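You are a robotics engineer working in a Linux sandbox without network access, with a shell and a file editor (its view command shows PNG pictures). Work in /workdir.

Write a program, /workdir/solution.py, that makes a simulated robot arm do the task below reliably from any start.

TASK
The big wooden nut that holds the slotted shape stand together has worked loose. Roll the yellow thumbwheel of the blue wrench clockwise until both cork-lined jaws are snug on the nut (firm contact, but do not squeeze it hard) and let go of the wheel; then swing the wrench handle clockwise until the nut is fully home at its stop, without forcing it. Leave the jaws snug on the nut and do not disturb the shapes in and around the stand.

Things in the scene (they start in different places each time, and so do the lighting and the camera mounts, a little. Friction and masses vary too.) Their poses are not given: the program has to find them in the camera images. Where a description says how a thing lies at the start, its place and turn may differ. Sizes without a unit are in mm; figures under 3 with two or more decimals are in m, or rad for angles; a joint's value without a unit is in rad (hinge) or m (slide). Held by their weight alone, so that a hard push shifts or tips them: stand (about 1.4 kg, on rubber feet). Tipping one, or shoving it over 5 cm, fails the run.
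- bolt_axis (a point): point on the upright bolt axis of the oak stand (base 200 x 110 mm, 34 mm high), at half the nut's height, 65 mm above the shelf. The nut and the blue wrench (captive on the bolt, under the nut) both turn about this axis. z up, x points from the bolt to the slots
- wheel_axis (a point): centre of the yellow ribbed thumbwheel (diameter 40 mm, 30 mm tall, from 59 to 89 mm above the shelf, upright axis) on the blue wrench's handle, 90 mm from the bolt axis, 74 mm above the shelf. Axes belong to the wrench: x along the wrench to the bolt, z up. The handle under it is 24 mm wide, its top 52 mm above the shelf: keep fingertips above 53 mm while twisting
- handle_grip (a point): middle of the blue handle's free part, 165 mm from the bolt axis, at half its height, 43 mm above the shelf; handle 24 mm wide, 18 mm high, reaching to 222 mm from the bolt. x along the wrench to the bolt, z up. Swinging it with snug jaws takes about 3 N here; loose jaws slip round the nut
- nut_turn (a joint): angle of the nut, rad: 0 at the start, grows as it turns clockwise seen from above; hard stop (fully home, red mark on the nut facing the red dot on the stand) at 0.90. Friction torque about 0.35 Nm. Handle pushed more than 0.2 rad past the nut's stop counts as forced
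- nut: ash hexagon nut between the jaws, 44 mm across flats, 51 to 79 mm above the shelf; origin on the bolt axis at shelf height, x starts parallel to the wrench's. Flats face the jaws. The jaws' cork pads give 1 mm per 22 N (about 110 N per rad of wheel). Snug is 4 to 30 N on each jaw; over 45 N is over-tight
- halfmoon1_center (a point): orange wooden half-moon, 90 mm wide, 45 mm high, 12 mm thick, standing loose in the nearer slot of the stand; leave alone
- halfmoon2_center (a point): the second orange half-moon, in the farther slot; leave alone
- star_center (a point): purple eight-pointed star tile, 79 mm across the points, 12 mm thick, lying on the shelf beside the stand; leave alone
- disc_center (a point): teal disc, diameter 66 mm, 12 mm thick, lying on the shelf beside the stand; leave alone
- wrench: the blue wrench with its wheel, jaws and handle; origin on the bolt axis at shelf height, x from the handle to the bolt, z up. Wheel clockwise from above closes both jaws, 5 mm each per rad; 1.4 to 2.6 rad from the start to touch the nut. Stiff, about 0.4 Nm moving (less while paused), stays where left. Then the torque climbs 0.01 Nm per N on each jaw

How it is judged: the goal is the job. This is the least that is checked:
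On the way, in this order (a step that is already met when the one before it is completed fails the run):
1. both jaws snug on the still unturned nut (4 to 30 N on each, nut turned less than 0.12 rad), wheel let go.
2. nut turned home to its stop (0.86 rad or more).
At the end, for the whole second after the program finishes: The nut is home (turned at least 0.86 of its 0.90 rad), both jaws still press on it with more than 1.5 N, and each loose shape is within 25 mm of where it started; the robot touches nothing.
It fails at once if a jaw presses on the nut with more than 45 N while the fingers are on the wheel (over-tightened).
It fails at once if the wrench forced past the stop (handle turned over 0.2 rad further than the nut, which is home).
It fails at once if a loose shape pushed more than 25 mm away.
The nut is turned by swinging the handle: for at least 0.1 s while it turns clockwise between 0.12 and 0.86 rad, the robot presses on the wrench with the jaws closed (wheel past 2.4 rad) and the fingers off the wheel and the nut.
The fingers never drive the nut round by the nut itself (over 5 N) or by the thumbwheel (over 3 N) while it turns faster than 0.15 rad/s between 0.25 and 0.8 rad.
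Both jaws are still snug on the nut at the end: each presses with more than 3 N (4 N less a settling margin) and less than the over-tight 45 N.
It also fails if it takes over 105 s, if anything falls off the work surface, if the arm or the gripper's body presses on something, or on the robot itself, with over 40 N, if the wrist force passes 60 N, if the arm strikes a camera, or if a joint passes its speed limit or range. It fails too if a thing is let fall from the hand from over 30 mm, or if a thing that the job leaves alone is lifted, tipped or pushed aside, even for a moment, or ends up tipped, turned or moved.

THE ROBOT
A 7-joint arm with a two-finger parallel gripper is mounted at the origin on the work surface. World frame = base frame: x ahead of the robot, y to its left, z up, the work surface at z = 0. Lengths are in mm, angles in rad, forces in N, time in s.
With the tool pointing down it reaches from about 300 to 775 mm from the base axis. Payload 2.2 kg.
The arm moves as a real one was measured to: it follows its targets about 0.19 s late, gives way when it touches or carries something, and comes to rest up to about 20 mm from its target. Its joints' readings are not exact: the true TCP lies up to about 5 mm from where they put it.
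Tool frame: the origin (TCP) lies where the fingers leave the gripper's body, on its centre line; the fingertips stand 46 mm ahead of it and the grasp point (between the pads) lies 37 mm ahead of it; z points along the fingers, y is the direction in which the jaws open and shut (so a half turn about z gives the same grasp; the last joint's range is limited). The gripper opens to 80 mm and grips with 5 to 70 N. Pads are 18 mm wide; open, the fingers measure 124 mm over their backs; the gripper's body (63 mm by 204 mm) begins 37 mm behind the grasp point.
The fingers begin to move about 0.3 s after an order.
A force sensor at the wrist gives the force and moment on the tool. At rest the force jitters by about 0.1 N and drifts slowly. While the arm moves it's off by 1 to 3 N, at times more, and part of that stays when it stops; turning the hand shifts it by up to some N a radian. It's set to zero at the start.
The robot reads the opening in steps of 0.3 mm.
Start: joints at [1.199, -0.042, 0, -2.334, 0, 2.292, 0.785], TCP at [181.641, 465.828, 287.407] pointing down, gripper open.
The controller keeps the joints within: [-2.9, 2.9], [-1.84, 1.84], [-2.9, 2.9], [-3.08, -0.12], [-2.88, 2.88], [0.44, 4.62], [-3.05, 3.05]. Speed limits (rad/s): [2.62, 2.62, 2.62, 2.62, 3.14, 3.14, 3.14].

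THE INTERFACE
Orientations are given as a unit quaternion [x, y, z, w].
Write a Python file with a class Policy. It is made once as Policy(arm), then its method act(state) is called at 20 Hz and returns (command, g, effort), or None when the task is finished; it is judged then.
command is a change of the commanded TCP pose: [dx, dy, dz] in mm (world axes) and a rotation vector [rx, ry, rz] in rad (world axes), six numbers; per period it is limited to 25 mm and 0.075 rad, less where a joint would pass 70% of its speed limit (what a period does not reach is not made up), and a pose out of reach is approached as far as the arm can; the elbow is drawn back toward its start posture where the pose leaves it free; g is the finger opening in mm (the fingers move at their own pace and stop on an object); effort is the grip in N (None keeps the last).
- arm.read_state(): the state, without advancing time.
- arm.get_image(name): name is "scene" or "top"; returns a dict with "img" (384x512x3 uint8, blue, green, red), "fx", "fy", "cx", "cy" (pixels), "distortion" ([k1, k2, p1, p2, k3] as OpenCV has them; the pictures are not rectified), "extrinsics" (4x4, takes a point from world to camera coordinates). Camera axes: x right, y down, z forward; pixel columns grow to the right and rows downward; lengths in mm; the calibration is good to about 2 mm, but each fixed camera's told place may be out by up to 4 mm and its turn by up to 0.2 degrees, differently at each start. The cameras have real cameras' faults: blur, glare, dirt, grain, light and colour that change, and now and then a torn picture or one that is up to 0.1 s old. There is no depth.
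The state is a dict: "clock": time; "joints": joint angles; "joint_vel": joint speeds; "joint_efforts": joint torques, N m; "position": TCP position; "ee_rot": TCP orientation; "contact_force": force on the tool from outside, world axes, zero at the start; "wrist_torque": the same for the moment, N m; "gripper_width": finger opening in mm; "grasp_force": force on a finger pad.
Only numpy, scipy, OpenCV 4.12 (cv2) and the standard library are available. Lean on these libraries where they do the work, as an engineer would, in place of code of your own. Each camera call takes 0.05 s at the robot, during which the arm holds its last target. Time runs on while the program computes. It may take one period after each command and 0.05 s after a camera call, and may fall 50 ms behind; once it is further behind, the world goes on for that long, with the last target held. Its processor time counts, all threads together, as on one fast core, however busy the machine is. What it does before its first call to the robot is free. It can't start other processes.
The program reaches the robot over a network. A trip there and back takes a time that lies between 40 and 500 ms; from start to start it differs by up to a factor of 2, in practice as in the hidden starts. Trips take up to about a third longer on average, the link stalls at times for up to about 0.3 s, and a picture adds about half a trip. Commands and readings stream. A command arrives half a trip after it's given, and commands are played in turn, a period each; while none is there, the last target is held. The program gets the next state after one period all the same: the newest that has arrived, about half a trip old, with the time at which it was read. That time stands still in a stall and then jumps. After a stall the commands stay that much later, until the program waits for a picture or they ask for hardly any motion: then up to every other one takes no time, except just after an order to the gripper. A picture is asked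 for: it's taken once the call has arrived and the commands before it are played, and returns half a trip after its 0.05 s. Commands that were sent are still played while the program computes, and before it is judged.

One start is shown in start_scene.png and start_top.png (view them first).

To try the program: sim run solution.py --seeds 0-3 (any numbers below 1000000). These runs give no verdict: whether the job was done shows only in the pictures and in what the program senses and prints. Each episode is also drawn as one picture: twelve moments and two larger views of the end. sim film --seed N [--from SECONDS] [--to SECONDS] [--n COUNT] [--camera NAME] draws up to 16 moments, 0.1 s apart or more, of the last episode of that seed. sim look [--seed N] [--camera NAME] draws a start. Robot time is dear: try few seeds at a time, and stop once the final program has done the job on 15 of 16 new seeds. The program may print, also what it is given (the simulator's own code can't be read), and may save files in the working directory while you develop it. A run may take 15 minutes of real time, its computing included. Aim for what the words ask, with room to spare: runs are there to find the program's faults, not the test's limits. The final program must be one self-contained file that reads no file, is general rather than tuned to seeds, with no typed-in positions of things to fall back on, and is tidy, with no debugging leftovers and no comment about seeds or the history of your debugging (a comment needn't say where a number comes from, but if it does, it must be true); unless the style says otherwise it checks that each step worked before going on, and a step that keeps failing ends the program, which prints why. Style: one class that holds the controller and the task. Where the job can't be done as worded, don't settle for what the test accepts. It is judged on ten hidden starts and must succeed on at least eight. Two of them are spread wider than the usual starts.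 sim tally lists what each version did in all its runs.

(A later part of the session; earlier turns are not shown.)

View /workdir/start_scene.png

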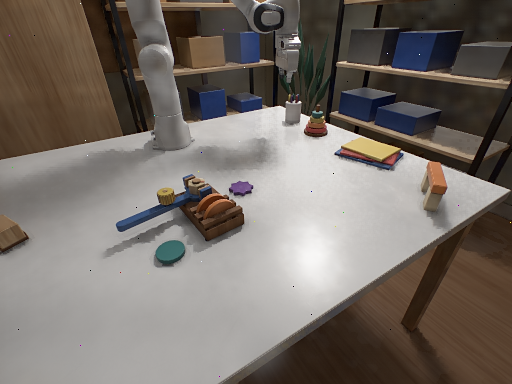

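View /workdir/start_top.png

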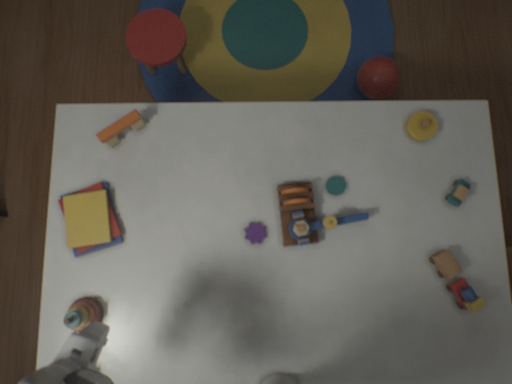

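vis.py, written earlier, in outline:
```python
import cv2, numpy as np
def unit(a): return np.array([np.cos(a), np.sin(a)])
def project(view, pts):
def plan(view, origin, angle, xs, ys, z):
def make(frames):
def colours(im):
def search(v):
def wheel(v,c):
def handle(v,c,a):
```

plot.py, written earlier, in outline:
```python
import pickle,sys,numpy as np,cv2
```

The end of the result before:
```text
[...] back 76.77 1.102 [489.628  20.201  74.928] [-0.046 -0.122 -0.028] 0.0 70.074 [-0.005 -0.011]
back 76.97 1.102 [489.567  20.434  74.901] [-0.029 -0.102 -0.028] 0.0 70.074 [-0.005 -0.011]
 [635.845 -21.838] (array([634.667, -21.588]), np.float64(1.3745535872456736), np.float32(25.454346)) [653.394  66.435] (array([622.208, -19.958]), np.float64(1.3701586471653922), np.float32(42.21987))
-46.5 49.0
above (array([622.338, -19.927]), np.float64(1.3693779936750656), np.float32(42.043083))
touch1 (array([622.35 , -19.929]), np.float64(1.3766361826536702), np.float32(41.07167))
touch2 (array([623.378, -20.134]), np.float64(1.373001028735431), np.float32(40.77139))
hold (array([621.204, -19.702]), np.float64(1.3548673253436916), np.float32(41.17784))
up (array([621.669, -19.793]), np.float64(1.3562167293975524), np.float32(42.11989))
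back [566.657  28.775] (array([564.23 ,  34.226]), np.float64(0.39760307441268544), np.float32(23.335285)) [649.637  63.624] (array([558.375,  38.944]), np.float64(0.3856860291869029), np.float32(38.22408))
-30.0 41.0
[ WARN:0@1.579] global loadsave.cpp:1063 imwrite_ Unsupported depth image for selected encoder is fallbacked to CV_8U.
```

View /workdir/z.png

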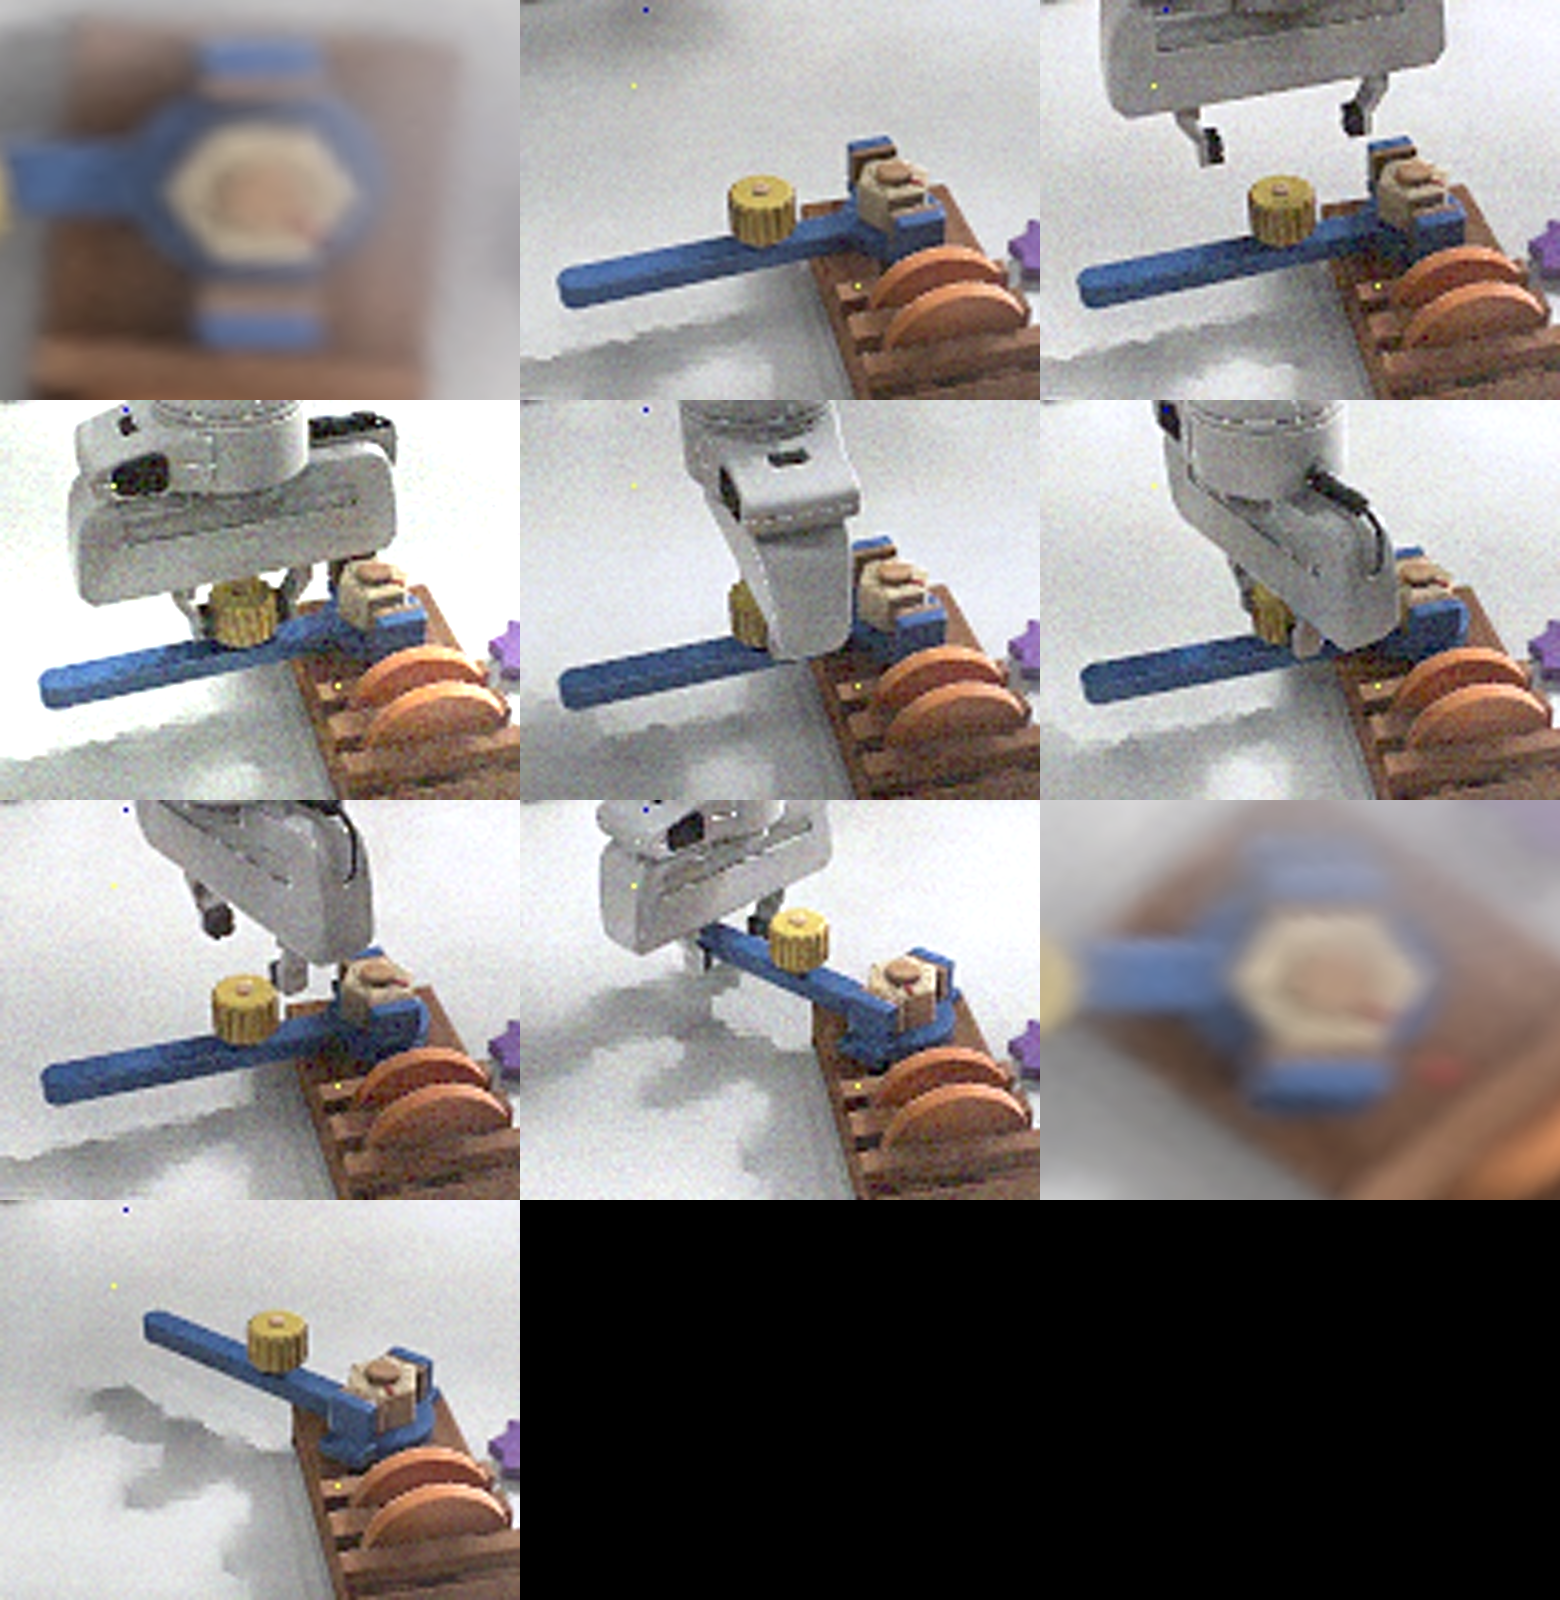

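```bash
cd /workdir; cat > a2.py <<'E'
from vis import *
import pickle,sys
from plot import draw
from scipy.spatial.transform import Rotation as R
log,pics=pickle.load(open('data/run1.pkl','rb'))
np.set_printoptions(precision=3,suppress=True,linewidth=200)
ref=None
for tag,f in pics:
    s=make(f['scene']);g=cv2.GaussianBlur(s['img'][...,0],(0,0),.8)[215:265,250:325]
    if ref is None: ref=g
    W=np.eye(2,3,dtype=np.float32)
    cc,W=cv2.findTransformECC(ref,g,W,cv2.MOTION_EUCLIDEAN,(3,100,1e-6),None,1);print(tag,round(cc,3),W[1,0],W@[37,25,1]-[37,25])
for l in log:
    if 48<l['clock']<48.7 or 73.2<l['clock']<74.2:
        r=R.from_quat(l['ee_rot']);print(l['tag'],round(l['clock'],2),l['position'],r.inv().apply(l['wrist_torque']),round(l['grasp_force'],3),l['joint_vel'])
a=make(pics[0][1]['scene'])['img'][170:270,200:330];b=make(pics[-1][1]['scene'])['img'][170:270,200:330]
c=make(pics[0][1]['top'])['img'][110:210,200:330];d=make(pics[-1][1]['top'])['img'][110:210,200:330]
cv2.imwrite('z.png',cv2.resize(np.clip(np.vstack([np.hstack([a*200,128+(a-b)*300]),np.hstack([c*200,128+(c-d)*300])]),0,255).astype(np.uint8),None,fx=6,fy=6,interpolation=cv2.INTER_CUBIC))
E
python3 a2.py
```

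View /workdir/z.png

```text
 1.0 3.5033537e-10 [0. 0.]
above 0.979 0.021761615 [-0.031 -0.128]
touch1 0.996 -0.0038506056 [0.092 0.005]
touch2 0.992 0.00013328825 [ 0.153 -0.169]
hold 0.982 0.005546874 [0.471 0.135]
up 0.974 0.017781727 [0.604 0.016]
hold2 0.977 0.033322793 [ 0.079 -0.082]
back 0.99 0.011694654 [-0.004  0.095]
hold 48.08 [633.431 -29.215 107.222] [-0.576  0.844 -0.437] 50.014 [ 0.001 -0.    -0.001 -0.001 -0.002 -0.001  0.119]
hold 48.12 [633.429 -29.219 107.226] [-0.63   0.848 -0.441] 50.014 [-0.001 -0.001  0.    -0.001 -0.002 -0.     0.119]
hold 48.18 [633.437 -29.229 107.23 ] [-0.633  0.854 -0.451] 50.014 [-0.001 -0.001  0.     0.    -0.003  0.     0.119]
hold 48.23 [633.422 -29.233 107.22 ] [-0.661  0.864 -0.45 ] 50.013 [ 0.     0.    -0.    -0.001 -0.002  0.001  0.118]
hold 48.28 [633.428 -29.174 107.217] [-0.322  0.76  -0.442] 50.015 [ 0.001 -0.     0.006  0.     0.001 -0.001  0.121]
hold 48.31 [633.439 -29.052 107.224] [-0.279  0.738 -0.442] 50.015 [ 0.     0.001  0.009  0.001 -0.001  0.001  0.124]
hold 48.35 [633.457 -28.811 107.227] [-0.219  0.733 -0.44 ] 50.015 [ 0.001 -0.001  0.009  0.    -0.     0.     0.116]
hold 48.42 [633.463 -28.332 107.209] [-0.136  0.75  -0.432] 50.015 [ 0.    -0.     0.009  0.001 -0.005  0.001  0.07 ]
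hold 48.48 [633.477 -28.026 107.198] [-0.058  0.784 -0.406] 50.015 [ 0.    -0.001  0.009 -0.    -0.01  -0.001  0.057]
hold 48.52 [633.487 -27.845 107.212] [-0.03   0.792 -0.398] 50.015 [ 0.001 -0.     0.007  0.    -0.012  0.     0.045]
hold 48.58 [633.49  -27.655 107.197] [ 0.004  0.803 -0.398] 50.015 [-0.001  0.001  0.007  0.    -0.014  0.     0.034]
hold 48.62 [633.506 -27.545 107.221] [ 0.022  0.802 -0.392] 50.016 [-0.006 -0.001  0.011 -0.001 -0.017 -0.001  0.028]
hold 48.68 [633.504 -27.458 107.213] [ 0.042  0.785 -0.396] 50.017 [-0.013 -0.001  0.014 -0.    -0.017 -0.001  0.021]
swing 73.22 [492.914   2.232  72.242] [-0.527 -0.08   0.039] 1.162 [ 0.037 -0.01  -0.002 -0.02  -0.     0.004  0.136]
swing 73.28 [492.588   3.042  72.234] [-0.537 -0.093  0.035] 1.163 [ 0.037 -0.009 -0.003 -0.018  0.001  0.006  0.135]
swing 73.33 [492.266   3.88   72.216] [-0.541 -0.105  0.039] 1.163 [ 0.037 -0.009 -0.003 -0.019  0.001  0.007  0.136]
swing 73.37 [492.014   4.566  72.22 ] [-0.547 -0.102  0.033] 1.163 [ 0.037 -0.009 -0.002 -0.018  0.     0.007  0.135]
swing 73.42 [491.661   5.547  72.217] [-0.547 -0.085  0.027] 1.163 [ 0.036 -0.01  -0.003 -0.017  0.     0.005  0.136]
swing 73.48 [491.311   6.535  72.215] [-0.53  -0.079  0.034] 1.163 [ 0.037 -0.008 -0.001 -0.017 -0.     0.005  0.135]
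swing 73.53 [491.02    7.356  72.209] [-0.573 -0.095  0.026] 1.227 [ 0.037 -0.01  -0.002 -0.017 -0.     0.007  0.134]
hold2 73.57 [490.895   7.936  72.227] [-0.49   0.009  0.029] 1.072 [ 0.038 -0.006  0.001 -0.011 -0.001  0.014  0.133]
hold2 73.63 [490.699   9.25   72.217] [-0.493  0.003  0.016] 1.087 [ 0.042 -0.003 -0.    -0.009  0.     0.008  0.139]
hold2 73.68 [490.544  10.28   72.198] [-0.49   0.013  0.031] 1.108 [ 0.042 -0.005  0.001 -0.009 -0.     0.008  0.138]
hold2 73.72 [490.454  10.933  72.209] [-0.485  0.037  0.019] 1.093 [ 0.04  -0.005 -0.001 -0.01   0.     0.007  0.137]
hold2 73.78 [490.268  12.093  72.21 ] [-0.467  0.049  0.018] 1.076 [ 0.041 -0.004  0.001 -0.009  0.001  0.007  0.138]
hold2 73.82 [490.157  12.907  72.208] [-0.478  0.051  0.019] 1.083 [ 0.039 -0.005  0.    -0.009  0.002  0.007  0.137]
hold2 73.88 [489.989  14.016  72.2  ] [-0.477  0.073  0.017] 1.087 [ 0.039 -0.004  0.001 -0.009 -0.     0.007  0.136]
hold2 73.92 [489.856  14.94   72.205] [-0.471  0.097  0.028] 1.081 [ 0.038 -0.004  0.001 -0.009  0.     0.006  0.136]
hold2 73.97 [489.75   15.683  72.202] [-0.452  0.098  0.02 ] 1.075 [ 0.035 -0.003  0.001 -0.008  0.     0.006  0.115]
hold2 74.03 [489.604  16.543  72.203] [-0.451  0.082  0.026] 1.074 [ 0.025 -0.003 -0.    -0.006  0.     0.005  0.073]
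hold2 74.08 [489.518  17.026  72.204] [-0.459  0.114  0.019] 1.064 [ 0.015 -0.002  0.001 -0.004 -0.001  0.003  0.046]
hold2 74.12 [489.486  17.217  72.203] [-0.453  0.124  0.023] 1.057 [ 0.006 -0.001  0.002 -0.002  0.001  0.003  0.03 ]
hold2 74.17 [489.496  17.297  72.216] [-0.423  0.135  0.022] 0.967 [-0.001 -0.    -0.    -0.     0.002  0.004  0.016]
```

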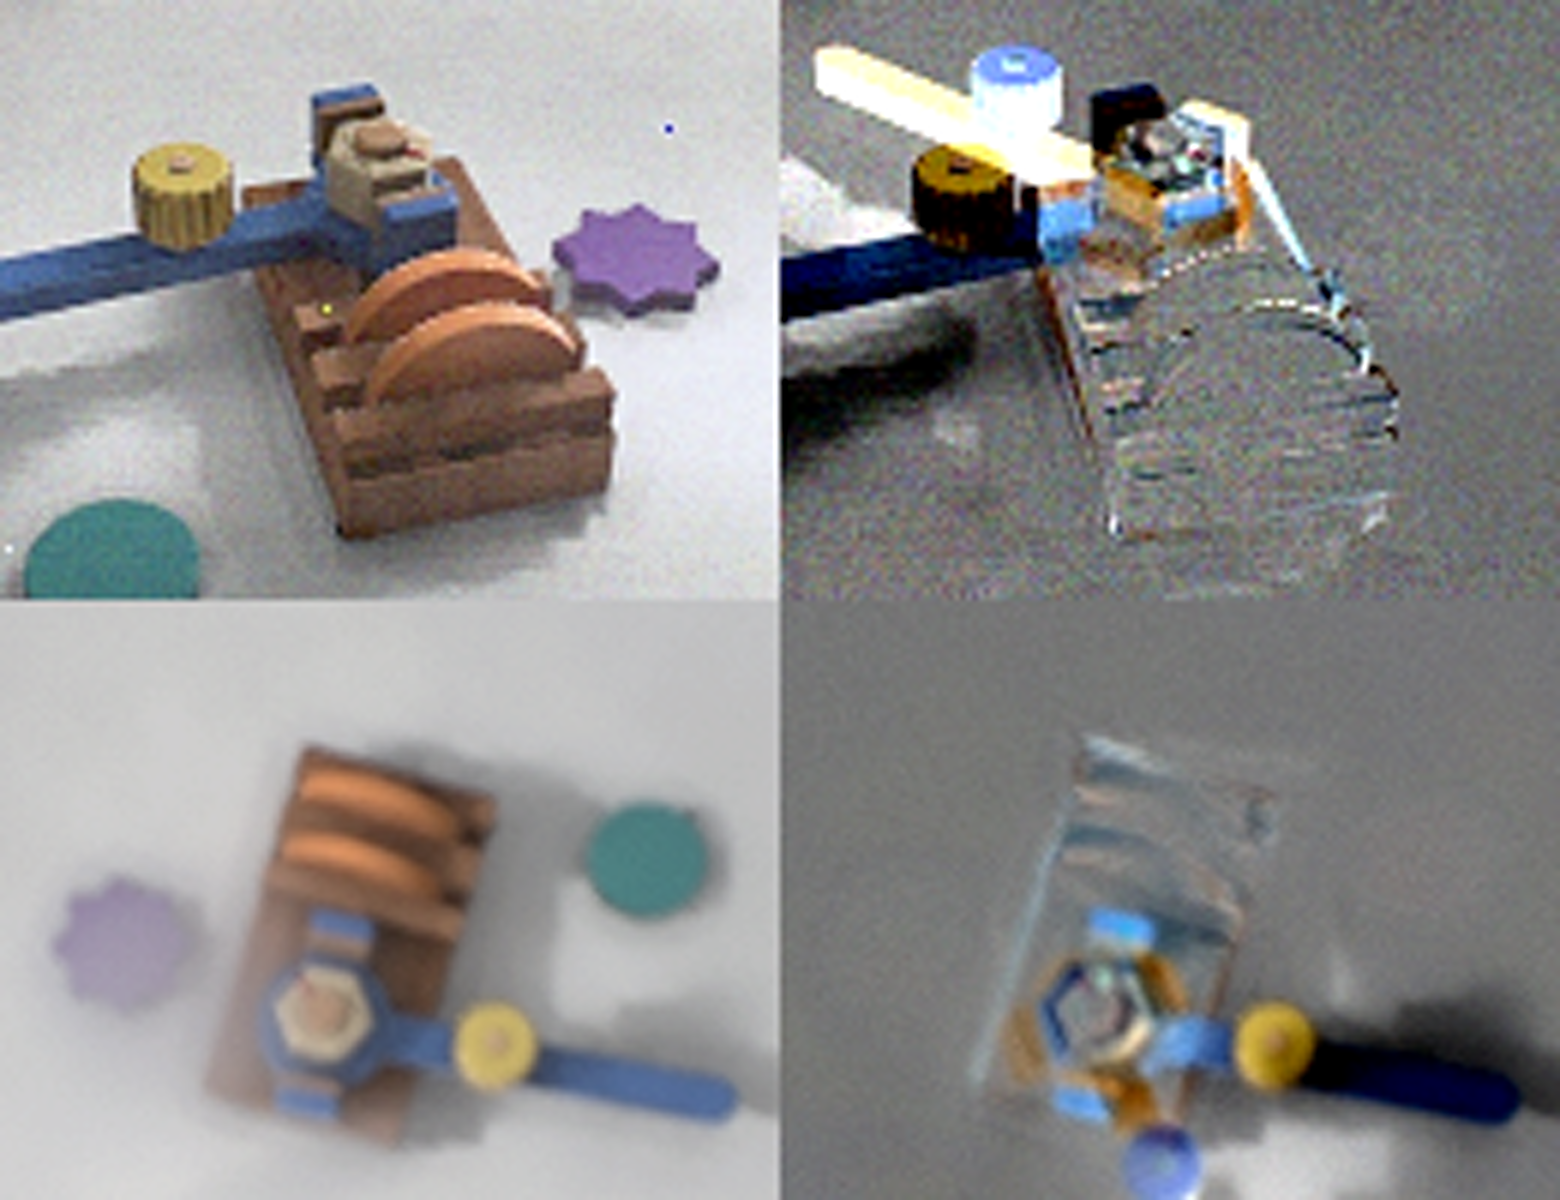

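```bash
cd /workdir; cat > solution.py <<'E'
"""Snug the wrench's jaws on the nut with the thumbwheel, then swing the nut home.

Lengths are in mm, angles in rad (anticlockwise from above), forces in N,
torques in N m and times in s. The wrench's heading points from handle to bolt.
"""
import cv2
import numpy as np
from scipy.spatial.transform import Rotation


class Policy:
    """The task is a generator that yields one motion command per period."""

    PERIOD = 0.05
    TIME_LIMIT = 101.0
    GRASP_AHEAD = 37.0      # from the TCP to the point between the pads
    ARM_LAG = 0.2

    WHEEL_FROM_BOLT = 90.0
    WHEEL_DIAMETER = 40.0
    WHEEL_Z = 74.0
    HANDLE_WIDTH = 24.0
    HANDLE_Z = 43.0
    NUT_TRAVEL = 0.90

    HOVER_Z = 125.0         # grasp point's height with the fingers clear of everything
    WHEEL_OPENING = 64.0
    LIGHT_GRIP = 5.0
    FIRM_GRIP = 50.0
    FREE_ROLL = 1.15        # the jaws cannot touch the nut within this much wheel
    MAX_ROLL = 3.1
    TOUCH_TORQUE = 0.04     # rise in the wheel's torque that marks the jaws' touch
    SNUG_TORQUE = 0.15      # the rise at 15 N on each jaw

    PUSH_RADIUS = 180.0
    PUSH_OPENING = 70.0
    PUSH_DOWN = 1.0         # a little weight on the handle keeps the stand on its feet

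    def __init__(self, arm):
        self.arm = arm
        self.state = None
        self.opening = 80.0
        self.effort = self.LIGHT_GRIP
        self.trip = 0.5
        self.steps = self.run()

    def act(self, state):
        self.state = state
        command = next(self.steps, None)
        if command is None:
            return None
        if state["clock"] > self.TIME_LIMIT:
            print("Stopped: out of time.")
            return None
        return command, self.opening, self.effort

    # ------------------------------------------------------------------ task

    def run(self):
        try:
            yield from self.task()
        except RuntimeError as error:
            print(f"Stopped: {error}.")
            yield from self.set_fingers(max(self.opening, self.WHEEL_OPENING))
            yield from self.rise()

    def task(self):
        home, home_yaw = self.point(), self.yaw()
        wheel, heading, top, scene = self.survey()
        wheel, yaw = yield from self.grasp_wheel(wheel, heading, scene)
        yield from self.tighten()
        yield from self.let_go()
        turned = self.handle_turn(scene)
        print(f"Wheel let go; the wrench has turned {turned:+.3f} rad.")
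        if abs(turned) > 0.1:
            raise RuntimeError("the wrench turned while its jaws were being closed")

        bolt = wheel + self.WHEEL_FROM_BOLT * self.unit(heading)
        nut = 0.0
        for _ in range(2):
            yield from self.swing(bolt, heading + turned, self.NUT_TRAVEL - nut)
            yield from self.glide(home, home_yaw)
            yield from self.settle()
            turned, stand = self.inspect(top)
            nut = stand - turned
            print(f"Wrench {nut:.3f} rad round the stand; stand turned {stand:+.3f} rad.")
            if nut > self.NUT_TRAVEL - 0.03:
                print("Done: jaws snug, nut home.")
                return
        raise RuntimeError("the nut is not home")

    def grasp_wheel(self, wheel, heading, scene):
        """Grip the wheel on its axis, with the wrench still square to the nut.

        Closing along the wrench pulls the compliant arm onto the wheel's centre.
        Closing across it swings the loose wrench instead, which the camera measures.
        """
        along, across = self.unit(heading), self.unit(heading + np.pi / 2)
        yaw = self.hand_yaw(wheel, heading, -2.9, -0.15)
        self.opening = self.WHEEL_OPENING
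        yield from self.reach(np.r_[wheel, self.HOVER_Z], yaw - np.pi / 2, 3.0)
        yield from self.reach(np.r_[wheel, self.WHEEL_Z], yaw - np.pi / 2, 1.5)
        yield from self.pinch_wheel()
        wheel = wheel + along * ((self.point()[:2] - wheel) @ along)

        for attempt in range(4):
            yield from self.set_fingers(self.WHEEL_OPENING)
            yield from self.glide(np.r_[wheel, self.WHEEL_Z + 25], yaw)
            yield from self.settle()
            yield from self.reach(np.r_[wheel, self.WHEEL_Z], yaw, 1.0)
            yield from self.pinch_wheel()
            turned = self.handle_turn(scene)
            off_axis = self.point()[:2] - wheel
            wheel = wheel + across * (off_axis @ across + turned * self.WHEEL_FROM_BOLT)
            print(f"Wheel held; the wrench has turned {turned:+.3f} rad.")
            if abs(turned) < 0.012 + 0.005 * attempt:
                return wheel, yaw
        raise RuntimeError("could not centre the fingers on the wheel")

    def pinch_wheel(self):
        self.effort = self.LIGHT_GRIP
        for self.opening in np.arange(self.WHEEL_OPENING - 6, self.WHEEL_DIAMETER - 6, -1.2):
            yield np.zeros(6)
        yield from self.settle(0.3)
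        if abs(self.state["gripper_width"] - self.WHEEL_DIAMETER) > 3:
            raise RuntimeError("the fingers did not close on the wheel")

    def tighten(self):
        """Roll the wheel until its torque has risen by SNUG_TORQUE above free running."""
        self.effort = self.FIRM_GRIP
        yield from self.settle(0.2)
        start, zero = self.yaw(), self.state["wrist_torque"][2]
        angles, torques = [], []
        asked, rise, free, touch = 0.0, 0.0, None, None
        while rise < self.SNUG_TORQUE:
            angle = self.wrap(start - self.yaw() - asked) + asked
            if not angles or angle != angles[-1]:
                angles.append(angle)
                torques.append(self.state["wrist_torque"][2] - zero)
            if touch is None and angle > 0.8:
                behind = angle - np.array(angles)
                free = np.median(np.array(torques)[(behind > 0.12) & (behind < 0.45)])
            if free is not None:
                rise = np.mean(torques[-4:]) - free
            if touch is None and rise > self.TOUCH_TORQUE:
                touch = angle
            if touch is not None and angle > touch + 0.3:
                break
            if angle > self.MAX_ROLL:
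                raise RuntimeError("the jaws never met the nut")

            # Capping how far the order leads the wheel bounds the overshoot on a slow link.
            if touch is not None:
                speed, lead = 0.05, 0.07
            elif asked > self.FREE_ROLL:
                speed, lead = 0.13, 0.13
            else:
                speed, lead = 0.45, 0.5
            step = speed * self.PERIOD if asked - angle < lead else 0.0
            asked += step
            yield np.r_[0, 0, 0, 0, 0, -step]
        yield from self.settle()
        print(f"Jaws snug: touch at {touch:.2f} rad of wheel, torque up {rise:.2f} from {free:.2f}.")

    def let_go(self):
        yield from self.set_fingers(self.WHEEL_OPENING)
        yield from self.rise()

    def swing(self, bolt, heading, travel):
        """Straddle the handle and push it round with one pad until the nut meets its stop."""
        gap = (self.PUSH_OPENING - self.HANDLE_WIDTH) / 2
        run_up = gap / self.PUSH_RADIUS

        def place(angle):
            return bolt - self.PUSH_RADIUS * self.unit(angle) + gap * self.unit(angle + np.pi / 2)

        def progress():
            x, y = bolt - self.point()[:2]
            return self.wrap(heading - np.arctan2(y, x) - np.arctan(run_up))

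        asked = -run_up
        start = place(heading - asked)
        yaw = self.hand_yaw(start, heading - asked, -2.1, 1.1)
        self.opening = self.PUSH_OPENING
        yield from self.reach(np.r_[start, self.HOVER_Z], yaw, 4.0)
        yield from self.reach(np.r_[start, self.HANDLE_Z + 3], yaw, 3.0)

        unloaded, trace, sunk = [], [], 0.0
        drag = goal = None
        while True:
            angle, pad = progress(), self.state["grasp_force"]
            lift = self.state["contact_force"][2]
            trace.append((angle, pad))
            sink = 0.0
            if pad < 0.1 and angle < 0.1:
                unloaded.append(lift)
            elif unloaded:
                sink = 0.5 * self.PERIOD * (self.PUSH_DOWN - lift + np.mean(unloaded[-20:]))
                sink = np.clip(sunk + sink, -4.0, 6.0) - sunk
            sunk += sink

            angles, pads = np.array(trace).T
            if goal is None and angle > min(0.3, travel / 2) and pad > 0.3:
                goal = angles[np.argmax(pads > 0.9 * pad)] + travel
            if goal is not None:
                drag = np.median(pads[(angles > angle - 0.15) & (pads > 0.3)])
                if angle > goal - 0.12 and pad > 1.12 * drag or angle > goal + 0.025:
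                    break
            if pad > 4.0:
                raise RuntimeError("the handle is blocked")
            if asked > travel + 0.3:
                raise RuntimeError("the handle did not follow the push")

            left = (goal or travel) - asked
            step = self.PERIOD * (0.13 if left > 0.0 else 0.025)
            shift = place(heading - asked - step) - place(heading - asked)
            asked += step
            yield np.r_[shift, -sink, 0, 0, -step]
        print(f"Swing ended at {angle:.3f} rad (stop expected at {goal:.3f}), "
              f"pad force up from {drag:.2f} to {pad:.2f} N.")
        back = place(heading - asked + run_up) - place(heading - asked)
        for _ in range(6):
            yield np.r_[back / 6, 0, 0, 0, run_up / 6]
        yield from self.settle()
        yield from self.rise()

    # ---------------------------------------------------------------- motion

    def rotation(self):
        return Rotation.from_quat(self.state["ee_rot"])

    def point(self):
        """The grasp point, between the pads."""
        return self.state["position"] + self.rotation().apply([0, 0, self.GRASP_AHEAD])

    def yaw(self):
        x, y, _ = self.rotation().apply([1, 0, 0])
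        return np.arctan2(y, x)

    def last_joint(self, place, yaw):
        """The last joint's angle with the hand pointing down at this place."""
        return np.pi / 4 + np.arctan2(place[1], place[0]) - yaw

    def hand_yaw(self, place, heading, low, high):
        """The yaw, modulo a half turn, that puts the last joint between low and high."""
        middle = (low + high) / 2
        joint = middle + self.wrap(2 * (self.last_joint(place, heading) - middle)) / 2
        return self.last_joint(place, np.clip(joint, low, high))

    def errors(self, point, yaw):
        """TCP shift and rotation vector that bring the grasp point there, pointing down."""
        here = self.last_joint(self.state["position"], self.state["joints"][6])
        turn = yaw - here - self.wrap(self.yaw() - here)
        tilt = np.cross(self.rotation().apply([0, 0, 1]), [0, 0, -1])
        return np.r_[point + [0, 0, self.GRASP_AHEAD] - self.state["position"], tilt[:2], turn]

    def play(self, change):
        """Spread a change of pose smoothly over as many periods as its size needs."""
        seconds = max(np.linalg.norm(change[:3]) / 220, abs(change[5]) / 0.9,
                      np.sqrt(np.linalg.norm(change[:3]) / 90), 0.15)
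        u = np.linspace(0, 1, int(np.ceil(seconds / self.PERIOD)) + 1)
        for share in np.diff(u * u * (3 - 2 * u)):
            yield change * share

    def glide(self, point, yaw):
        yield from self.play(self.errors(point, yaw) * [1, 1, 1, 0, 0, 1])

    def settle(self, extra=0.0):
        """Wait until the readings show the arm at rest after the last command."""
        ready = self.state["clock"] + self.trip + self.ARM_LAG + extra
        while self.state["clock"] < ready or (
                np.abs(self.state["joint_vel"]).max() > 0.015 and self.state["clock"] < ready + 1.5):
            yield np.zeros(6)

    def reach(self, point, yaw, tolerance):
        """Move there, then take out what joint friction leaves of the way."""
        yield from self.glide(point, yaw)
        for _ in range(4):
            yield from self.settle()
            error = self.errors(point, yaw)
            miss = self.point() - point
            if (np.linalg.norm(miss * [1, 1, 0.5]) < tolerance
                    and np.abs(error[3:] * [1, 1, 0.3]).max() < 0.008 * tolerance):
                return
            if self.state["grasp_force"] > 3.0:
                raise RuntimeError("a finger ran into something")
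            yield from self.play(error)
        yield from self.settle()
        if np.linalg.norm(self.point() - point) > tolerance + 4:
            raise RuntimeError("the arm did not reach its target")

    def rise(self):
        yield from self.play(np.r_[0, 0, max(self.HOVER_Z + 10 - self.point()[2], 0), 0, 0, 0])
        yield from self.settle()

    def set_fingers(self, opening):
        self.opening = opening
        deadline = self.state["clock"] + 3.0
        while self.state["gripper_width"] < opening - 8 and self.state["clock"] < deadline:
            yield np.zeros(6)

    # ---------------------------------------------------------------- vision

    def look(self, camera, count):
        """Median of a few pictures, white-balanced on the work surface."""
        frames, clocks = [], []
        for _ in range(count):
            frames.append(self.arm.get_image(camera))
            self.state = self.arm.read_state()
            clocks.append(self.state["clock"])
        if count > 2:
            self.trip = float(np.clip(np.mean(np.diff(clocks)), 0.1, 0.7))
        view = dict(frames[0], img=np.median([f["img"] for f in frames], axis=0).astype(np.float32))
        surface = self.plan(view, np.zeros(2), 0, np.arange(300, 760, 10), np.arange(-300, 300, 10), 0)
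        view["img"] /= np.maximum(np.median(surface, axis=(0, 1)), 1)
        return view

    def plan(self, view, origin, heading, xs, ys, z):
        """Resample a picture on a grid in the level plane at height z."""
        x, y = np.meshgrid(xs, ys)
        flat = origin + np.outer(x, self.unit(heading)) + np.outer(y, self.unit(heading + np.pi / 2))
        pose = view["extrinsics"]
        points = np.c_[flat, np.full(x.size, z)] @ pose[:3, :3].T + pose[:3, 3]
        matrix = np.array([[view["fx"], 0, view["cx"]], [0, view["fy"], view["cy"]], [0, 0, 1]])
        pixels, _ = cv2.projectPoints(points, np.zeros(3), np.zeros(3), matrix,
                                      np.asarray(view["distortion"], float))
        pixels = pixels.reshape(*x.shape, 2).astype(np.float32)
        return cv2.remap(view["img"], pixels, None, cv2.INTER_LINEAR, borderMode=cv2.BORDER_REPLICATE)

    @staticmethod
    def colours(image):
        """How blue and how yellow each pixel is, from 0 to 1."""
        b, g, r = cv2.split(image)
        total = b + g + r + 0.1
        blue = np.minimum(b - r, 2 * (b - g)) / total * (g > r - 0.03 * total)
        yellow = np.minimum(g - b, 3 * (g - b) - 2 * (r - g)) / total
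        return np.clip((blue - 0.03) / 0.08, 0, 1), np.clip((yellow - 0.06) / 0.07, 0, 1)

    def find_wrench(self, view):
        """Wheel centre and heading: a yellow disc on a blue bar, with neither colour beside it."""
        pitch, half = 5.0, 29
        xs, ys = np.arange(150, 1000, pitch), np.arange(-550, 550, pitch)
        image = np.dstack(self.colours(self.plan(view, np.zeros(2), 0, xs, ys, 60)))
        x, y = np.meshgrid(*[np.arange(-half, half + 1) * pitch] * 2)
        radius = np.hypot(x, y)
        disc, halo = radius < 20, (radius > 26) & (radius < 40)
        best = (-np.inf, None, None)
        for heading in np.arange(0, 2 * np.pi, np.pi / 30):
            c, s = self.unit(heading)
            u, v = x * c + y * s, np.abs(y * c - x * s)
            bar = (v < 12) & (u > -132) & (u < 60) & ~disc
            beside = (v > 16) & (v < 36) & (u > -144) & (u < 50)
            template = np.dstack([bar - 0.5 * beside, disc - 0.5 * halo]).astype(np.float32)
            match = cv2.matchTemplate(image, template, cv2.TM_CCORR) / (bar.sum() + disc.sum())
            _, score, _, (i, j) = cv2.minMaxLoc(match)
            if score > best[0]:
                best = (score, np.array([xs[i + half], ys[j + half]]), heading)
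        score, wheel, heading = best
        if score < 0.4:
            return None
        wheel = self.wheel_centre(view, wheel)
        return None if wheel is None else (wheel, self.handle_line(view, wheel, heading)[1])

    def wheel_centre(self, view, guess):
        grid = np.arange(-51, 52, 1.5)
        yellow = self.colours(self.plan(view, guess, 0, grid, grid, self.WHEEL_Z))[1]
        blobs, _ = cv2.findContours(np.uint8(yellow > 0.4), cv2.RETR_EXTERNAL, cv2.CHAIN_APPROX_NONE)
        if not blobs:
            return None
        hull = cv2.moments(cv2.convexHull(max(blobs, key=len)))
        if hull["m00"] * 1.5 ** 2 < 700:
            return None
        return guess + grid[0] + 1.5 * np.array([hull["m10"], hull["m01"]]) / hull["m00"]

    def handle_sections(self, view, wheel, heading):
        """Stations along the handle's free part, with its sideways offset and width at each."""
        xs, ys = np.arange(-118, -40, 2.0), np.arange(-45, 46, 1.5)
        blue = self.colours(self.plan(view, wheel, heading, xs, ys, self.HANDLE_Z))[0]
        mass = blue.sum(axis=0) + 1e-6
        return xs, ys @ blue / mass, 1.5 * mass

    def handle_line(self, view, wheel, heading):
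        """The handle's centre line, as its point beside the wheel and its heading."""
        for _ in range(3):
            xs, offsets, widths = self.handle_sections(view, wheel, heading)
            slope, offset = np.polyfit(xs, offsets, 1, w=widths)
            wheel = wheel + offset * self.unit(heading + np.pi / 2)
            heading += np.arctan(slope)
        return wheel, heading

    def survey(self):
        """Locate the wrench, and keep each camera's view of it for later comparison."""
        for _ in range(3):
            top, scene = self.look("top", 3), self.look("scene", 3)
            found = self.find_wrench(top)
            if found is None:
                continue
            wheel, heading = found
            side = self.wheel_centre(scene, wheel)
            side, side_heading = self.handle_line(scene, wheel if side is None else side, heading)
            if abs(side_heading - heading) < 0.1 and np.linalg.norm(side - wheel) < 30:
                top["wrench"], scene["wrench"] = (wheel, heading), (side, side_heading)
                return 0.75 * wheel + 0.25 * side, (heading + side_heading) / 2, top, scene
        raise RuntimeError("the wrench was not found")

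    def handle_turn(self, scene):
        """The wrench's small turn since the survey, from where the hand does not hide it."""
        xs, before, widths = self.handle_sections(scene, *scene["wrench"])
        for _ in range(3):
            _, after, seen = self.handle_sections(self.look("scene", 2), *scene["wrench"])
            clear = np.abs(seen / widths - 1) < 0.15
            if clear.sum() >= 6:
                return np.median(((after - before) / (xs - self.WHEEL_FROM_BOLT))[clear])
        raise RuntimeError("the handle is hidden")

    def inspect(self, top):
        """How far the wrench and the stand have turned since the survey."""
        wheel, heading = top["wrench"]
        bolt = wheel + self.WHEEL_FROM_BOLT * self.unit(heading)
        for _ in range(3):
            view = self.look("top", 3)
            found = self.find_wrench(view)
            if found is not None:
                break
        else:
            raise RuntimeError("the wrench was not found after the swing")
        turned = self.wrap(found[1] - heading)

        grid = np.arange(-190, 191, 2.0)
        x, y = np.meshgrid(grid, grid)
        radius, bearing = np.hypot(x, y), np.arctan2(-y, -x)
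        slots = (radius > 65) & (radius < 185) & (np.abs(self.wrap(bearing - np.pi / 2)) < 1.0)
        warmth = []
        for picture in (top, view):
            b, g, r = cv2.split(self.plan(picture, bolt, heading, grid, grid, 50))
            warmth.append(np.maximum((r - b) / (b + g + r + 0.1), 0))
        try:
            _, warp = cv2.findTransformECC(
                *warmth, np.eye(2, 3, dtype=np.float32), cv2.MOTION_EUCLIDEAN,
                (cv2.TERM_CRITERIA_COUNT | cv2.TERM_CRITERIA_EPS, 50, 1e-5), np.uint8(slots), 5)
        except cv2.error as error:
            raise RuntimeError("the stand was not recognised after the swing") from error
        return turned, np.arcsin(warp[1, 0])

    @staticmethod
    def unit(angle):
        return np.array([np.cos(angle), np.sin(angle)])

    @staticmethod
    def wrap(angle):
        return (angle + np.pi) % (2 * np.pi) - np.pi
E
cat > hook.py <<'E'


import pickle,os
_Base=Policy
class Policy(_Base):
    def __init__(s,arm):
        super().__init__(arm); s.log=[]; s.pics=[]; s.cp=None; s.cy=0
    def tag(s):
        g=s.steps;n=[]
        while g is not None and hasattr(g,'gi_code'):
            n.append(g.gi_code.co_name); g=g.gi_yieldfrom
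        return '.'.join(x[:5] for x in n[2:4])
    def look(s,c,n):
        v=super().look(c,n); s.pics.append((s.state['clock'],c,dict(v,img=v['img'].astype(np.float16)))); return v
    def act(s,st):
        r=super().act(st)
        if s.cp is None: s.cp=st['position'].copy(); s.cy=s.yaw()
        if r is None:
            s.look('scene',2)
            k=len(os.listdir('data')); print('log',k,'trip',round(s.trip,2)); pickle.dump((s.log,s.pics),open(f'data/run{k}.pkl','wb')); return r
        s.cp=s.cp+r[0][:3]; s.cy+=r[0][5]
        s.log.append(dict(s.state,cp=s.cp,cy=s.cy,g=r[1],tag=s.tag(),yaw=s.cy+s.wrap(s.yaw()-s.cy),point=s.point()))
        return r
E
cat solution.py hook.py > dev.py; sim run dev.py --seeds 1
```

```text
seed 1: ran (80.81 s, 0.43 s of it while the program computed)
  peaks (forces smoothed over 0.04 s; joint_speed as a share of its limit): {'wrist_N': 9.28, 'joint_speed': 0.42}
  printed:
    Wheel held; the wrench has turned -0.024 rad.
    Wheel held; the wrench has turned +0.004 rad.
    Jaws snug: touch at 1.83 rad of wheel, torque up 0.15 from 0.41.
    Wheel let go; the wrench has turned +0.005 rad.
    Swing ended at 0.916 rad (stop expected at 0.914), pad force up from 1.12 to 1.26 N.
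    Wrench 0.897 rad round the stand; stand turned -0.001 rad.
    Done: jaws snug, nut home.
    log 2 trip 0.25
seed 1 drawn, picture: /workdir/pics/film_3_1.png
1 run
```

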